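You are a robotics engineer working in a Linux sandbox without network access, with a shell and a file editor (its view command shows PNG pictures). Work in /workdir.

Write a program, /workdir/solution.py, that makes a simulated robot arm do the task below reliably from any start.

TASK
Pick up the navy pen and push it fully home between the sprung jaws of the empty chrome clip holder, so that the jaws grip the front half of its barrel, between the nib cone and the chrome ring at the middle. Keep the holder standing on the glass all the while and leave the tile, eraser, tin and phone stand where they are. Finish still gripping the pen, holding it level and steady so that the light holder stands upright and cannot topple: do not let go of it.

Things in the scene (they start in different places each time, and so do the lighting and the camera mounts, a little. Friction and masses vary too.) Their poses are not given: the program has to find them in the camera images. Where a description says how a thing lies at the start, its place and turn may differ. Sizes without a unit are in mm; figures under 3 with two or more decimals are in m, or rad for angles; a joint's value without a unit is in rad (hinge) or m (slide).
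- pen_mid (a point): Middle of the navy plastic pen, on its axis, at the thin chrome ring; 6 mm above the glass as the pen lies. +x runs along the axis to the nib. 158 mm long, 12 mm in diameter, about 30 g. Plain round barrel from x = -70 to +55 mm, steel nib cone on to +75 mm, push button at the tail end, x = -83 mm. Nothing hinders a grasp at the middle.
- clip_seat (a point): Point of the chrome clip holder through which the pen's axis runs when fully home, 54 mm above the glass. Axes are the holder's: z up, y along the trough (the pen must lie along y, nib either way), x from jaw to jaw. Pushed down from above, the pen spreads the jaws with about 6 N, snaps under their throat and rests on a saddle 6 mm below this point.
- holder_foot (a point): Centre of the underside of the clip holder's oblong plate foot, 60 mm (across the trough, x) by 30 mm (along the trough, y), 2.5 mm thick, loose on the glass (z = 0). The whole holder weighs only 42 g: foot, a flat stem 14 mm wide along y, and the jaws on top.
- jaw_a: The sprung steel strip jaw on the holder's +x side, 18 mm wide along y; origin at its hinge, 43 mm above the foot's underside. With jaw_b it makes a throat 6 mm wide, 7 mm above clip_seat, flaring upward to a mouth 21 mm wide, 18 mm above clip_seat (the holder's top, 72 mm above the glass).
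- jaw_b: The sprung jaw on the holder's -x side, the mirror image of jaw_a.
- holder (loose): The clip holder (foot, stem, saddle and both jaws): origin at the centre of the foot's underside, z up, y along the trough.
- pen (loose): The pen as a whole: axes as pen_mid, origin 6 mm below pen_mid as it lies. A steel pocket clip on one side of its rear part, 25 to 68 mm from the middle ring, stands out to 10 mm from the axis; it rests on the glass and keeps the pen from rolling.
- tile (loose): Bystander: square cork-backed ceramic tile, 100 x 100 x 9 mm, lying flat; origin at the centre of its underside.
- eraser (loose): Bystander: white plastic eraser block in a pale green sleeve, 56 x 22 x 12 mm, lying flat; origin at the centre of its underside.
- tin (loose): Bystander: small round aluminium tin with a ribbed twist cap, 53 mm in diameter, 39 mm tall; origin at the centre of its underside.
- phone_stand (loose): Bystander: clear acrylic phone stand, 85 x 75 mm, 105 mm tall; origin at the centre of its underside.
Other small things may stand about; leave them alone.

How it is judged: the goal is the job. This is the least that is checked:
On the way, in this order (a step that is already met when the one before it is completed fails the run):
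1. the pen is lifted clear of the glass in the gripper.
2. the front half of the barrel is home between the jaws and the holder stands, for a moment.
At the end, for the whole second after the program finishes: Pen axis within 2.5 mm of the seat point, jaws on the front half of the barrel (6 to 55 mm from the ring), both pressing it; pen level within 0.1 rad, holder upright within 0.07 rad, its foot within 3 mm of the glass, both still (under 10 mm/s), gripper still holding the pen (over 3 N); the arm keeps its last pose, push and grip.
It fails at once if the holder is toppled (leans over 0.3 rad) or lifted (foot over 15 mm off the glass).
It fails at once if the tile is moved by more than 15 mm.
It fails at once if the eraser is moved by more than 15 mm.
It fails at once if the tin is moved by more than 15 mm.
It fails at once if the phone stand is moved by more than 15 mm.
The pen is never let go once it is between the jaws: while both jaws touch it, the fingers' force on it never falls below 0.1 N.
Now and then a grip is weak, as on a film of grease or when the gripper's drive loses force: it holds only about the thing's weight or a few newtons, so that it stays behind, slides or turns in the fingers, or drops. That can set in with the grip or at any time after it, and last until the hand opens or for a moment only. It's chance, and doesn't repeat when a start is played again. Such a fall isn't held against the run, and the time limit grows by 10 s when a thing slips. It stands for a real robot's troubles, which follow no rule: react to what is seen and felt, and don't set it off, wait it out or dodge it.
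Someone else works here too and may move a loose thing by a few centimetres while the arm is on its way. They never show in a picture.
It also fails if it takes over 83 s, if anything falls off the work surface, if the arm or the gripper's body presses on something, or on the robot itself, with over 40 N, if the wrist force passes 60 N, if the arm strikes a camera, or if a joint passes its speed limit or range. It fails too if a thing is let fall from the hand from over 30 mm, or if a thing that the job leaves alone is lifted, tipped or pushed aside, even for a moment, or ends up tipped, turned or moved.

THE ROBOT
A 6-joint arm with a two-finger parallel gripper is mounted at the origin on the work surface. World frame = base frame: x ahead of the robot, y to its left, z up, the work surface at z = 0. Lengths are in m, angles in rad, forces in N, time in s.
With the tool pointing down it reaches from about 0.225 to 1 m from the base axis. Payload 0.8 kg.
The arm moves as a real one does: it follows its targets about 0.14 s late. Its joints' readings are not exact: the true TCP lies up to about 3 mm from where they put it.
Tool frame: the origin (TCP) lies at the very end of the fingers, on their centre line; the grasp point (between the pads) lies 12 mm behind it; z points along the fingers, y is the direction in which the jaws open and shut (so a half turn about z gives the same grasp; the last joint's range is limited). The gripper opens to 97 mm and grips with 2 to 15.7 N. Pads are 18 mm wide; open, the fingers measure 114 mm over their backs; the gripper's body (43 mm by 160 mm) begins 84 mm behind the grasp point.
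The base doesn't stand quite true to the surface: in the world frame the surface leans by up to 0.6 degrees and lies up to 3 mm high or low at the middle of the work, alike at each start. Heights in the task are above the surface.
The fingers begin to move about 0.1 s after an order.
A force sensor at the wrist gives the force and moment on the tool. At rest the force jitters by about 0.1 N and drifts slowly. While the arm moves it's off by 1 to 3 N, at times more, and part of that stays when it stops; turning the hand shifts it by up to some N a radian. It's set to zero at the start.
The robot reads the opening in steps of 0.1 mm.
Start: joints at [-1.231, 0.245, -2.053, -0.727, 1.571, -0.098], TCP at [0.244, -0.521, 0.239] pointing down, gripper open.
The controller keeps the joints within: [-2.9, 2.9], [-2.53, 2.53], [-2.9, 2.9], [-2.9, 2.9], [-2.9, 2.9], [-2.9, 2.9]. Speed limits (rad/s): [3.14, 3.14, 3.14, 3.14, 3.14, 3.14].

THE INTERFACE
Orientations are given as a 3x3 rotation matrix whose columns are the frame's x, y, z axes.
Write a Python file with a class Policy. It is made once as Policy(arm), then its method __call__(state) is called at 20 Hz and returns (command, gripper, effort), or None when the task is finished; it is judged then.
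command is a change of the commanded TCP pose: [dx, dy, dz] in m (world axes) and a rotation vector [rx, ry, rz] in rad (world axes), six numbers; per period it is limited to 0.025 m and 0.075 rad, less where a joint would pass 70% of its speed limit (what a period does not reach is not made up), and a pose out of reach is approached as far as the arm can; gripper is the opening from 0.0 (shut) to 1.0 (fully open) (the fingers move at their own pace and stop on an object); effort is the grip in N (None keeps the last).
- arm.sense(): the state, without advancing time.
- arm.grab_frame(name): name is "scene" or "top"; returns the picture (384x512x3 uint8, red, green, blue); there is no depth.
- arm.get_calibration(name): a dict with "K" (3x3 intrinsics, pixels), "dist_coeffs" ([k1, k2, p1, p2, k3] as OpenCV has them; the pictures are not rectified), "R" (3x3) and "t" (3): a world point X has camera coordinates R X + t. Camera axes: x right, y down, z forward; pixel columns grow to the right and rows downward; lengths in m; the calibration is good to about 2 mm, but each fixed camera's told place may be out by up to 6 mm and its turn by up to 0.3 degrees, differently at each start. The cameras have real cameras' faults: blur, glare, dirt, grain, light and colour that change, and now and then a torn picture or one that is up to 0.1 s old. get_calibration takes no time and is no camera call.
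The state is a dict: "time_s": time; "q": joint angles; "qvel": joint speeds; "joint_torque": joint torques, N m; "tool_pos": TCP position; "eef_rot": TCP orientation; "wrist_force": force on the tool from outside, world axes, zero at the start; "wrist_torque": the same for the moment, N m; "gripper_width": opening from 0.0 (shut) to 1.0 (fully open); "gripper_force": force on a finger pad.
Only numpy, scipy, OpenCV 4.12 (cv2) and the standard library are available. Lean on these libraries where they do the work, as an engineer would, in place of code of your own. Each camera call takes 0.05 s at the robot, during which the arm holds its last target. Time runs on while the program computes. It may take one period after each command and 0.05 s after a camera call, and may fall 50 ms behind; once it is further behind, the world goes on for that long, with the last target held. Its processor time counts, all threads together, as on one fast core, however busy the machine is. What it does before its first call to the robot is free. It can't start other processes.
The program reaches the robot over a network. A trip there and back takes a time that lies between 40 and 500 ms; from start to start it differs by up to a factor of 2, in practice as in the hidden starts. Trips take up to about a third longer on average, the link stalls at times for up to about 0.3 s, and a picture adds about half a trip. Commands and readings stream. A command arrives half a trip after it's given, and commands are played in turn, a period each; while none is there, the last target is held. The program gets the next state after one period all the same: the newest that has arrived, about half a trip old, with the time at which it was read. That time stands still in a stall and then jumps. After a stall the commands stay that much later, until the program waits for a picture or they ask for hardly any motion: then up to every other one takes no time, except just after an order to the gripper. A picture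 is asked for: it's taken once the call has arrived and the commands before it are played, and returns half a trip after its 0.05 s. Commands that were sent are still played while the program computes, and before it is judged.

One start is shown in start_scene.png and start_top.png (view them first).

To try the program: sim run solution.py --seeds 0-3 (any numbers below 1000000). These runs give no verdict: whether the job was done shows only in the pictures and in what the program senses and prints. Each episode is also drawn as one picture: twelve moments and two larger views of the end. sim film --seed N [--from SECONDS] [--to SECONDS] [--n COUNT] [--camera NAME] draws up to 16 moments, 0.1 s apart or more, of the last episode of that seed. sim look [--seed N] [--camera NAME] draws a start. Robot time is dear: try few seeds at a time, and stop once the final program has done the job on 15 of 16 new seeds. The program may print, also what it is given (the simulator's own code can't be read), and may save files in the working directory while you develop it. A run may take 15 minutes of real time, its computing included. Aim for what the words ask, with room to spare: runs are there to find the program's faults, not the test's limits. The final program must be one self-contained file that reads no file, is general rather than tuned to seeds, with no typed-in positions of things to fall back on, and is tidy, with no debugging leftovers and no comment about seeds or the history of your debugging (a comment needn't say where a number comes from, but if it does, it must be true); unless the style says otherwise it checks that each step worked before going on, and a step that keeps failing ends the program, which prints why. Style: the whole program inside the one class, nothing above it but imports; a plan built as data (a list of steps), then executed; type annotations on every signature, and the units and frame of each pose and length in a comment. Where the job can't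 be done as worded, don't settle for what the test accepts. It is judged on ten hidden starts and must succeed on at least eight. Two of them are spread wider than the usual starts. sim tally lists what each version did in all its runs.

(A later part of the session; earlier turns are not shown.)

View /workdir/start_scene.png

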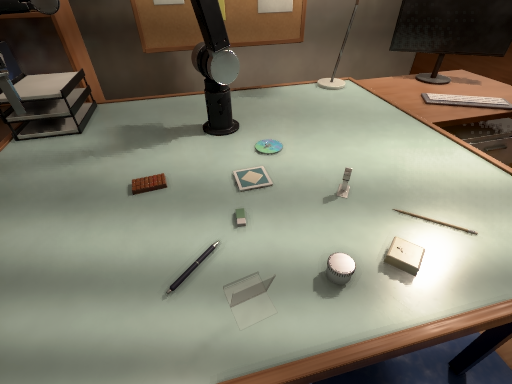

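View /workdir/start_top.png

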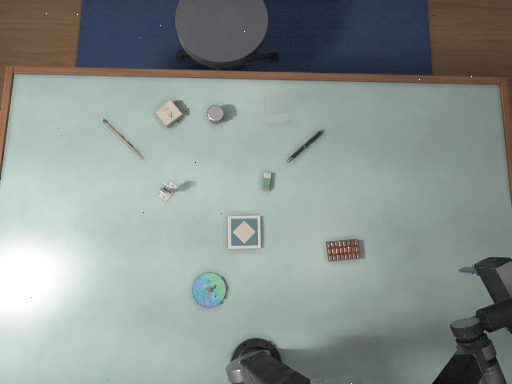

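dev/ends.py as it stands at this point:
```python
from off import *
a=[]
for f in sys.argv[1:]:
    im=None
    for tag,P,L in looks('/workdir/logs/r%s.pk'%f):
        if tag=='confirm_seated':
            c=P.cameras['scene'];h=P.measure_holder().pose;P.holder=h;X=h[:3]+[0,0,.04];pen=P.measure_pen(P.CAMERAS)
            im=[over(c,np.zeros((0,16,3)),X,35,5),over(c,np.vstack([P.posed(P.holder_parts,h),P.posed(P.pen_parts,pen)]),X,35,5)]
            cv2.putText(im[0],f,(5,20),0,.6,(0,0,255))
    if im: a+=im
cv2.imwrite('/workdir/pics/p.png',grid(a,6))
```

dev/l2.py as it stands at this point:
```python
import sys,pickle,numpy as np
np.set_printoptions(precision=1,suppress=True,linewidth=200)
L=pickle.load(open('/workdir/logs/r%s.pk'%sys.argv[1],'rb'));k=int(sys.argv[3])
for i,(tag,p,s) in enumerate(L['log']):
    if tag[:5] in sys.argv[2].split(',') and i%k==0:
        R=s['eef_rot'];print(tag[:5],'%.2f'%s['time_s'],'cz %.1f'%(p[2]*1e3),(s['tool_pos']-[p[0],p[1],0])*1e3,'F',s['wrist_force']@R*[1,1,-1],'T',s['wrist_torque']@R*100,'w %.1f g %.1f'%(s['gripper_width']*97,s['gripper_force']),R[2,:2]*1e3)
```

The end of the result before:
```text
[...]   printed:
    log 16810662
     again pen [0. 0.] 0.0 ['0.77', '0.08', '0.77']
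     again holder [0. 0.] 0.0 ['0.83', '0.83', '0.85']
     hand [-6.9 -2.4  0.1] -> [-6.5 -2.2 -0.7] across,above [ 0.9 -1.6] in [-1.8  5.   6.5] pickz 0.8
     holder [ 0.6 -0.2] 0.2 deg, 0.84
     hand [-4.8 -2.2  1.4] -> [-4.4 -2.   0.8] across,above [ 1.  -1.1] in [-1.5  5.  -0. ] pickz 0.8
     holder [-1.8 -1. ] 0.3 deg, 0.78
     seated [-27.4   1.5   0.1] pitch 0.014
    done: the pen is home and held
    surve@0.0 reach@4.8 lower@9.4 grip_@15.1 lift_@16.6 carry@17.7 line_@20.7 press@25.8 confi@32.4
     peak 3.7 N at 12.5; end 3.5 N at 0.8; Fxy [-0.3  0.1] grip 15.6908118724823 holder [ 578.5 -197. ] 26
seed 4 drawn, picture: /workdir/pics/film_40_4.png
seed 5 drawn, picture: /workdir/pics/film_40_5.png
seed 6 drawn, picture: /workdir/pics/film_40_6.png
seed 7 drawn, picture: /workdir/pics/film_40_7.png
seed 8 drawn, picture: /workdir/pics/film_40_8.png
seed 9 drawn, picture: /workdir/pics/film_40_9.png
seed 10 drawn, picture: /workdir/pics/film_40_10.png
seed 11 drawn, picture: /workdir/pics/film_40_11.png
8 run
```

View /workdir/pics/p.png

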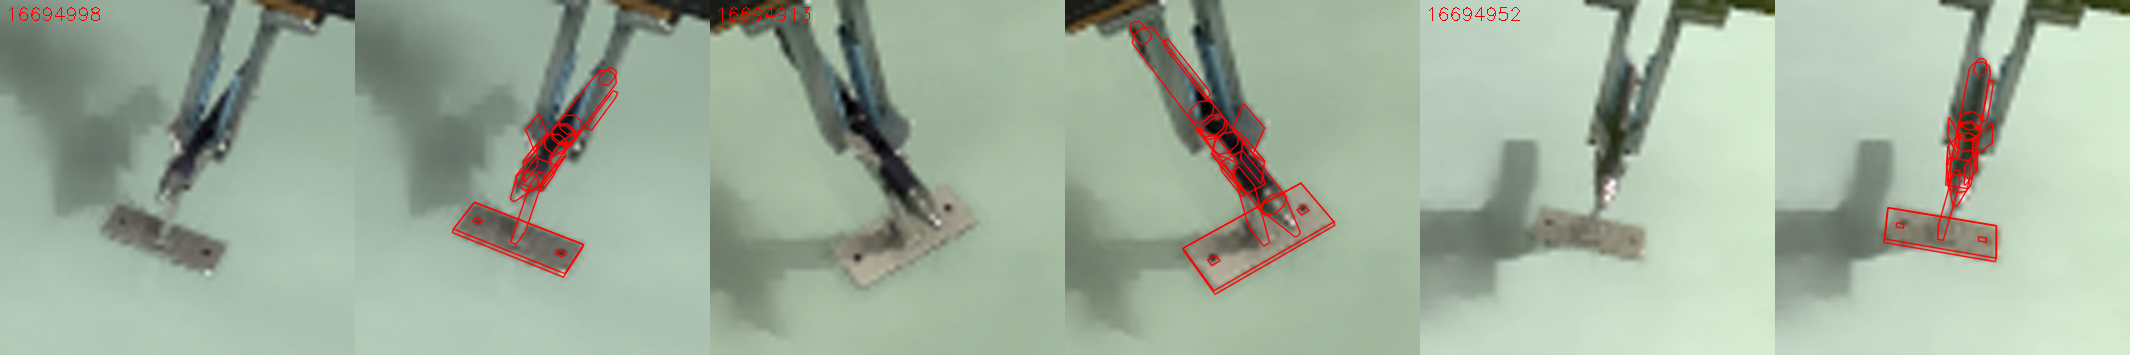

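```bash
cd /workdir/dev; python3 ends.py 16755084 16755047 16754915 16755007 16782134 16786303 16799514 16810662; python3 l2.py 16755084 press,confi,withd 5 | head -50; python3 l2.py 16755047 press,confi 5
```

View /workdir/pics/p.png

View /workdir/pics/film_40_5.png

```text
press 25.92 cz 76.8 [-0.5 -0.3 81.3] F [ 0.1  0.5 -0.2] T [-2.1  0.  -1. ] w 11.6 g 15.7 [1.3 0.4]
press 26.17 cz 69.2 [-1.5 -0.1 81.4] F [-0.   0.5 -0.3] T [-1.2  0.2 -0.9] w 11.6 g 15.7 [1.3 0.4]
press 26.40 cz 68.9 [-1.1  0.  78.7] F [0.2 0.5 0.1] T [-0.5 -0.7  0.1] w 11.6 g 15.7 [ 2. -0.]
press 26.66 cz 68.9 [-0.7  0.1 70.7] F [ 0.3  0.1 -0.2] T [-3.9 -0.6 -1.1] w 11.6 g 15.7 [0.8 0.6]
press 26.93 cz 68.9 [-0.5  0.2 69.4] F [-0.1  0.1 -0.1] T [-1.4 -1.9 -1. ] w 11.6 g 15.7 [1.3 0.4]
press 27.18 cz 68.0 [-0.5  0.2 69.4] F [-0.1  0.3 -0.1] T [-0.8 -3.5 -1.2] w 11.6 g 15.7 [1.4 0.3]
press 27.38 cz 66.5 [-0.5  0.2 69.4] F [-0.1  0.2 -0.3] T [-1.6 -2.5  0. ] w 11.6 g 15.7 [1.4 0.3]
press 27.60 cz 65.0 [-0.3  0.2 69.5] F [-0.1  0.4 -0.1] T [-1.3 -1.1 -0. ] w 11.6 g 15.7 [ 2.1 -0. ]
press 27.93 cz 63.5 [-0.3  0.1 67.9] F [ 0.1  0.2 -0.4] T [-3.8 -1.4 -1.1] w 11.6 g 15.7 [1.7 0.5]
press 28.17 cz 62.0 [ 0.1 -0.5 66.7] F [-0.2  0.6 -0.5] T [-4.3 -0.6 -2.2] w 11.6 g 15.7 [2.  0.4]
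press 28.38 cz 60.5 [ 0.2 -0.6 65.6] F [ 0.2  0.6 -0.5] T [-2.3 -2.1 -1.7] w 11.6 g 15.7 [2.2 0.3]
press 28.65 cz 59.0 [ 0.4 -0.6 64. ] F [-0.4  0.5 -0.2] T [-0.8 -1.1 -0.8] w 11.6 g 15.7 [2.5 0.1]
press 28.92 cz 57.8 [ 0.6 -0.6 62.5] F [-0.2  0.7  0.3] T [-4.  -4.3 -1.4] w 11.6 g 15.7 [ 2.8 -0. ]
press 29.18 cz 56.3 [ 0.9 -0.5 61.4] F [-0.3  1.1  1.9] T [-4.2 -5.9 -1.9] w 11.6 g 15.7 [ 3.8 -0.5]
press 29.43 cz 55.1 [ 1.  -0.5 59.9] F [-0.1  0.8  2.6] T [-3.7 -7.8 -1.8] w 11.6 g 15.7 [ 3.8 -0.6]
press 29.66 cz 53.6 [ 1.  -0.5 58.3] F [-0.2  0.7  2. ] T [-4.6 -8.  -0.7] w 11.6 g 15.7 [ 3.4 -0.3]
press 29.88 cz 52.1 [ 0.6 -0.6 56.6] F [-0.2  0.7  1.4] T [-2.2 -2.5 -2.2] w 11.6 g 15.7 [2.7 0. ]
press 30.18 cz 50.6 [-0.3 -0.7 54.3] F [ 0.5  0.5 -0.4] T [-1.9  1.5 -0.5] w 11.6 g 15.7 [1.  0.9]
press 30.43 cz 49.4 [-0.1 -0.7 53. ] F [ 0.1  0.2 -0.5] T [-0.3  1.5 -0.7] w 11.6 g 15.7 [1.5 0.7]
press 30.66 cz 49.4 [ 0.  -0.6 51.8] F [ 0.4  0.1 -0.4] T [-1.5  1.6 -1.5] w 11.6 g 15.7 [1.7 0.1]
press 30.91 cz 49.0 [ 0.1 -0.6 50.4] F [ 0.3  0.4 -0.8] T [-1.6  2.6 -1. ] w 11.6 g 15.7 [1.8 0. ]
press 31.08 cz 48.7 [ 0.1 -0.6 50.2] F [ 0.2  0.2 -1.1] T [-2.8  1.1 -0.1] w 11.6 g 15.7 [1.9 0. ]
press 31.36 cz 48.3 [ 0.2 -0.5 50.2] F [ 0.3  0.3 -1. ] T [-2.9  1.4 -1.8] w 11.6 g 15.7 [ 2.3 -0.2]
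press 31.67 cz 47.9 [ 0.1 -0.6 49.3] F [ 0.   0.9 -1. ] T [-3.2 -0.3 -3.2] w 11.6 g 15.7 [1.8 0. ]
press 31.91 cz 47.5 [ 0.2 -0.6 49.1] F [ 0.1  0.6 -0.7] T [-3.4 -0.5 -1.7] w 11.6 g 15.7 [ 2. -0.]
press 32.15 cz 47.2 [ 0.3 -0.5 48.9] F [ 0.   0.8 -0.1] T [-5.5 -2.8 -2.7] w 11.6 g 15.7 [ 2.3 -0.2]
confi 32.38 cz 47.8 [ 0.4 -0.5 48.7] F [-0.   1.   0.9] T [-8.4 -6.1 -3.5] w 11.6 g 15.7 [ 2.7 -0.4]
confi 32.65 cz 47.8 [ 0.5 -0.5 48.5] F [-0.2  1.2  2.7] T [-12.9 -10.4  -3.5] w 11.6 g 15.7 [ 3.  -0.5]
confi 32.89 cz 47.8 [ 0.5 -0.5 48.4] F [-0.3  1.4  3.4] T [-16.9 -11.7  -2.9] w 11.6 g 15.7 [ 3.1 -0.5]
withd 36.89 cz 50.4 [ 0.2 -0.6 48.2] F [0.9 0.6 4.6] T [-1.6  5.6 -1. ] w 11.6 g 15.7 [1.7 0.1]
withd 37.13 cz 62.5 [ 0.2 -0.6 48.2] F [0.8 0.6 4.6] T [-2.8  6.4 -1.3] w 11.6 g 15.7 [1.7 0.1]
withd 37.19 cz 75.5 [ 0.2 -0.6 48.2] F [0.9 0.5 4.7] T [-3.2  6.2 -0.6] w 11.6 g 15.7 [1.7 0.1]
withd 37.58 cz 85.2 [-1.5 -0.9 51.8] F [ 0.4  0.8 -0.6] T [-5.3  2.1 -0.9] w 11.6 g 15.7 [-3.5  2.8]
withd 37.89 cz 150.0 [-1.7 -0.9 62.2] F [-0.1  0.6 -1. ] T [-4.4  3.7 -0.9] w 11.6 g 15.7 [-1.8  1.9]
withd 66.31 cz 86.7 [ 0.5 -0.6 82.8] F [-1.1  0.1 -0. ] T [-0.3 -7.8 -4.5] w 11.6 g 15.7 [2.1 0.8]
withd 70.32 cz 150.0 [-0.1 -0.6 82.3] F [-0.9  0.3 -0.4] T [-2.4 -7.1 -6.2] w 11.6 g 15.7 [ 2.  -0.3]
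press 39.87 cz 73.9 [-1.4 -1.1 79.3] F [ 0.6 -0.1 -0.5] T [ 2.   1.5 -0.3] w 11.6 g 15.6 [ 1.7 -0.3]
press 40.12 cz 69.3 [-2.7 -1.9 79.2] F [ 0.7  0.  -0.2] T [-0.2  2.3 -0.4] w 11.6 g 15.6 [ 1.7 -0.4]
press 40.38 cz 69.3 [-2.6 -1.2 75.4] F [ 0.6 -0.1  0.2] T [-1.   1.2 -1.1] w 11.6 g 15.6 [ 0.2 -0.6]
press 40.60 cz 69.3 [-2.3  0.4 68.9] F [ 0.7 -0.2 -0.4] T [ 0.4  2.7 -0.6] w 11.6 g 15.6 [-3.1 -0.6]
press 40.88 cz 69.3 [-1.1  0.1 69. ] F [ 0.7  0.1 -0.3] T [-0.5  2.  -1.7] w 11.6 g 15.6 [-0.7 -0.3]
press 41.12 cz 67.8 [-0.2 -0.3 69.7] F [ 0.4 -0.  -0.6] T [-0.3  0.4  0.8] w 11.6 g 15.6 [ 1.1 -0.1]
press 41.38 cz 66.3 [ 0.1 -0.4 70. ] F [ 0.7 -0.1 -0.5] T [-0.4  0.7 -0.5] w 11.6 g 15.6 [2.1 0.1]
press 41.63 cz 64.8 [ 0.3 -0.5 69.2] F [ 0.6 -0.1 -0.3] T [-1.4  2.2 -0.3] w 11.6 g 15.6 [2.7 0.2]
press 41.86 cz 63.3 [ 0.3 -0.5 67.6] F [ 0.8  0.1 -0.2] T [-1.6  1.8 -1.5] w 11.6 g 15.6 [2.4 0.1]
press 42.13 cz 61.8 [ 0.5 -0.6 66.2] F [0.7 0.1 0.1] T [-1.2  1.5 -1. ] w 11.6 g 15.6 [2.6 0.1]
press 42.38 cz 60.3 [ 0.6 -0.6 64.8] F [ 0.2 -0.1  0.2] T [ 0.5 -0.   0.1] w 11.6 g 15.6 [2.9 0.2]
press 42.60 cz 58.8 [ 0.7 -0.7 63.6] F [0.6 0.4 0.3] T [-0.4 -0.1  0. ] w 11.6 g 15.6 [3.1 0.2]
press 42.86 cz 57.6 [ 1.  -0.8 62.6] F [ 1.3 -0.2  2. ] T [-0.3 -3.   0.1] w 11.6 g 15.6 [4.3 0.4]
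press 43.11 cz 56.4 [ 1.1 -0.8 61.1] F [ 1.  -0.3  2.7] T [-0.3 -4.   0.3] w 11.6 g 15.6 [4.4 0.4]
press 43.38 cz 54.9 [ 1.  -0.8 59.5] F [ 0.7 -0.   2.3] T [-1.1 -5.  -0.5] w 11.6 g 15.6 [3.8 0.3]
press 43.62 cz 53.4 [ 1.  -0.8 58.3] F [ 0.7 -0.1  1.7] T [ 0.6 -3.9 -0.5] w 11.6 g 15.6 [3.5 0.3]
press 43.86 cz 51.9 [ 0.6 -0.6 56.5] F [ 1.2  0.2 -0.3] T [-0.3  3.3 -0.2] w 11.6 g 15.6 [2.6 0.1]
press 44.12 cz 51.1 [-0.2 -0.3 54.2] F [ 1.1 -0.1 -0.9] T [-0.6  2.9  0.1] w 11.6 g 15.6 [ 0.7 -0.1]
press 44.38 cz 51.0 [-0.  -0.4 53. ] F [ 0.2 -0.4 -0.8] T [ 0.9  2.1 -1.3] w 11.6 g 15.6 [ 1.5 -0. ]
press 44.63 cz 50.6 [ 0.  -0.4 51.8] F [ 0.7 -0.2 -0.6] T [2.1 3.5 0.9] w 11.6 g 15.6 [1.7 0. ]
press 44.88 cz 50.2 [ 0.1 -0.4 51.8] F [ 0.6 -0.1 -0.5] T [ 0.5  2.  -0.6] w 11.6 g 15.6 [2.  0.1]
press 45.11 cz 49.9 [ 0.2 -0.4 51.9] F [ 0.7 -0.1 -0.5] T [-0.4  2.3  0.6] w 11.6 g 15.6 [2.5 0.1]
press 45.34 cz 49.5 [-0.  -0.4 50.7] F [ 0.5  0.4 -0.7] T [-0.7  1.7 -1.5] w 11.6 g 15.6 [ 1.3 -0. ]
press 45.62 cz 49.1 [ 0.1 -0.4 50.6] F [ 0.6  0.1 -0.6] T [-1.   2.9 -0.6] w 11.6 g 15.6 [1.9 0. ]
press 45.88 cz 48.7 [ 0.1 -0.4 50.3] F [ 0.6  0.3 -0.4] T [-2.1  2.4 -0. ] w 11.6 g 15.6 [2.  0.1]
press 46.12 cz 48.4 [ 0.2 -0.4 50. ] F [ 0.3  0.3 -0.5] T [-0.9  1.   0.8] w 11.6 g 15.6 [2.1 0.1]
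press 46.37 cz 48.0 [ 0.3 -0.5 49.8] F [0.1 0.4 0.6] T [-2.6 -4.  -0.6] w 11.6 g 15.6 [2.5 0.2]
confi 46.58 cz 48.8 [ 0.3 -0.5 49.7] F [-0.   0.5  1.6] T [-6.1 -7.7 -1.7] w 11.6 g 15.6 [2.8 0.3]
confi 46.88 cz 48.8 [ 0.4 -0.6 49.4] F [-0.1  0.3  3.5] T [-10.  -14.3  -2.7] w 11.6 g 15.6 [3.3 0.4]
confi 47.09 cz 48.8 [ 0.4 -0.6 49.3] F [0.1 0.7 3.8] T [-11.5 -15.2  -1.2] w 11.6 g 15.6 [3.3 0.4]
confi 51.08 cz 53.7 [ 0.1 -0.4 49.1] F [1.2 0.7 4.9] T [-12.2   4.   -1.5] w 11.6 g 15.6 [ 1.5 -0. ]
confi 51.32 cz 54.6 [-0.1 -0.1 49.1] F [1.2 0.7 4.8] T [-11.7   5.1   0.4] w 11.6 g 15.6 [ 1.5 -0. ]
confi 51.58 cz 54.8 [-1.   0.6 49.4] F [1.4 0.1 2. ] T [ 0.   5.5 -2.2] w 11.6 g 15.6 [-2.8 -1.4]
confi 51.74 cz 54.8 [-1.6  0.9 51.4] F [ 0.8 -0.  -1.3] T [-0.1  3.5 -0.4] w 11.6 g 15.6 [-0.4 -1.4]
confi 52.08 cz 54.8 [-0.4  2.1 53.9] F [ 1.1 -0.  -0.5] T [-1.3  0.9 -1.6] w 11.6 g 15.6 [58.8 -0.9]
confi 52.28 cz 54.8 [ 0.2  0.8 54.7] F [ 0.8  0.2 -0.6] T [-0.7  0.6 -1.4] w 11.6 g 15.6 [64.6 -0.4]
confi 52.57 cz 53.3 [ 0.2 -0.4 55.8] F [ 0.5  0.1 -1.1] T [ 0.  -0.6  0.2] w 11.6 g 15.6 [66.8 -0. ]
confi 52.82 cz 52.8 [ 0.2 -0.5 55.8] F [ 0.8  0.1 -1. ] T [-1.3 -0.3 -0.4] w 11.6 g 15.6 [66.9 -0. ]
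confi 53.08 cz 52.8 [ 0.7 -0.7 56.3] F [ 0.6  0.3 -0.9] T [ 0.8 -2.6 -0.6] w 11.6 g 15.6 [69.4  0.3]
confi 53.33 cz 52.8 [ 0.9 -0.8 56.5] F [ 0.6  0.2 -1. ] T [-0.1 -0.3 -1.1] w 11.6 g 15.6 [70.6  0.5]
confi 53.51 cz 52.8 [ 0.9 -0.8 56.5] F [ 0.7  0.2 -1. ] T [-0.8 -0.6 -0.4] w 11.6 g 15.6 [70.6  0.5]
confi 53.76 cz 52.7 [ 0.4 -0.6 54.3] F [ 0.5 -0.1 -1.2] T [ 0.6 -0.6  0.1] w 11.6 g 15.6 [67.8  0.1]
confi 54.06 cz 52.3 [ 0.3 -0.6 53.7] F [ 0.5 -0.2 -1. ] T [ 0.8 -1.3  0.4] w 11.6 g 15.6 [67.  0.]
confi 54.31 cz 51.9 [ 0.2 -0.6 53.6] F [ 0.6 -0.2 -1. ] T [ 0.4 -1.4 -0.5] w 11.6 g 15.6 [66.8 -0. ]
confi 54.58 cz 51.5 [-0.3 -0.3 52.8] F [ 0.7 -0.  -0.9] T [ 1.7 -0.6 -0.9] w 11.6 g 15.6 [65.7 -0.2]
confi 54.83 cz 51.2 [-0.2 -0.4 52.5] F [ 0.5 -0.1 -0.2] T [-0.4 -0.8 -1.1] w 11.6 g 15.6 [66.  -0.1]
confi 55.04 cz 50.8 [-0.2 -0.4 52.3] F [ 0.7 -0.3  0.1] T [ 0.3 -2.1 -0.3] w 11.6 g 15.6 [66.2 -0.1]
confi 55.33 cz 51.1 [-0.1 -0.4 51.9] F [ 0.9 -0.2  1.2] T [-0.9  0.7 -0.6] w 11.6 g 15.6 [66.5 -0.1]
confi 55.58 cz 51.1 [-0.1 -0.4 51.6] F [ 1.  -0.3  1.7] T [-2.3  1.9  0.5] w 11.6 g 15.6 [66.5 -0. ]
confi 55.82 cz 51.1 [-0.1 -0.4 51.5] F [ 1.1 -0.1  1.9] T [-0.4 -0.2 -1.1] w 11.6 g 15.6 [66.5 -0. ]
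```

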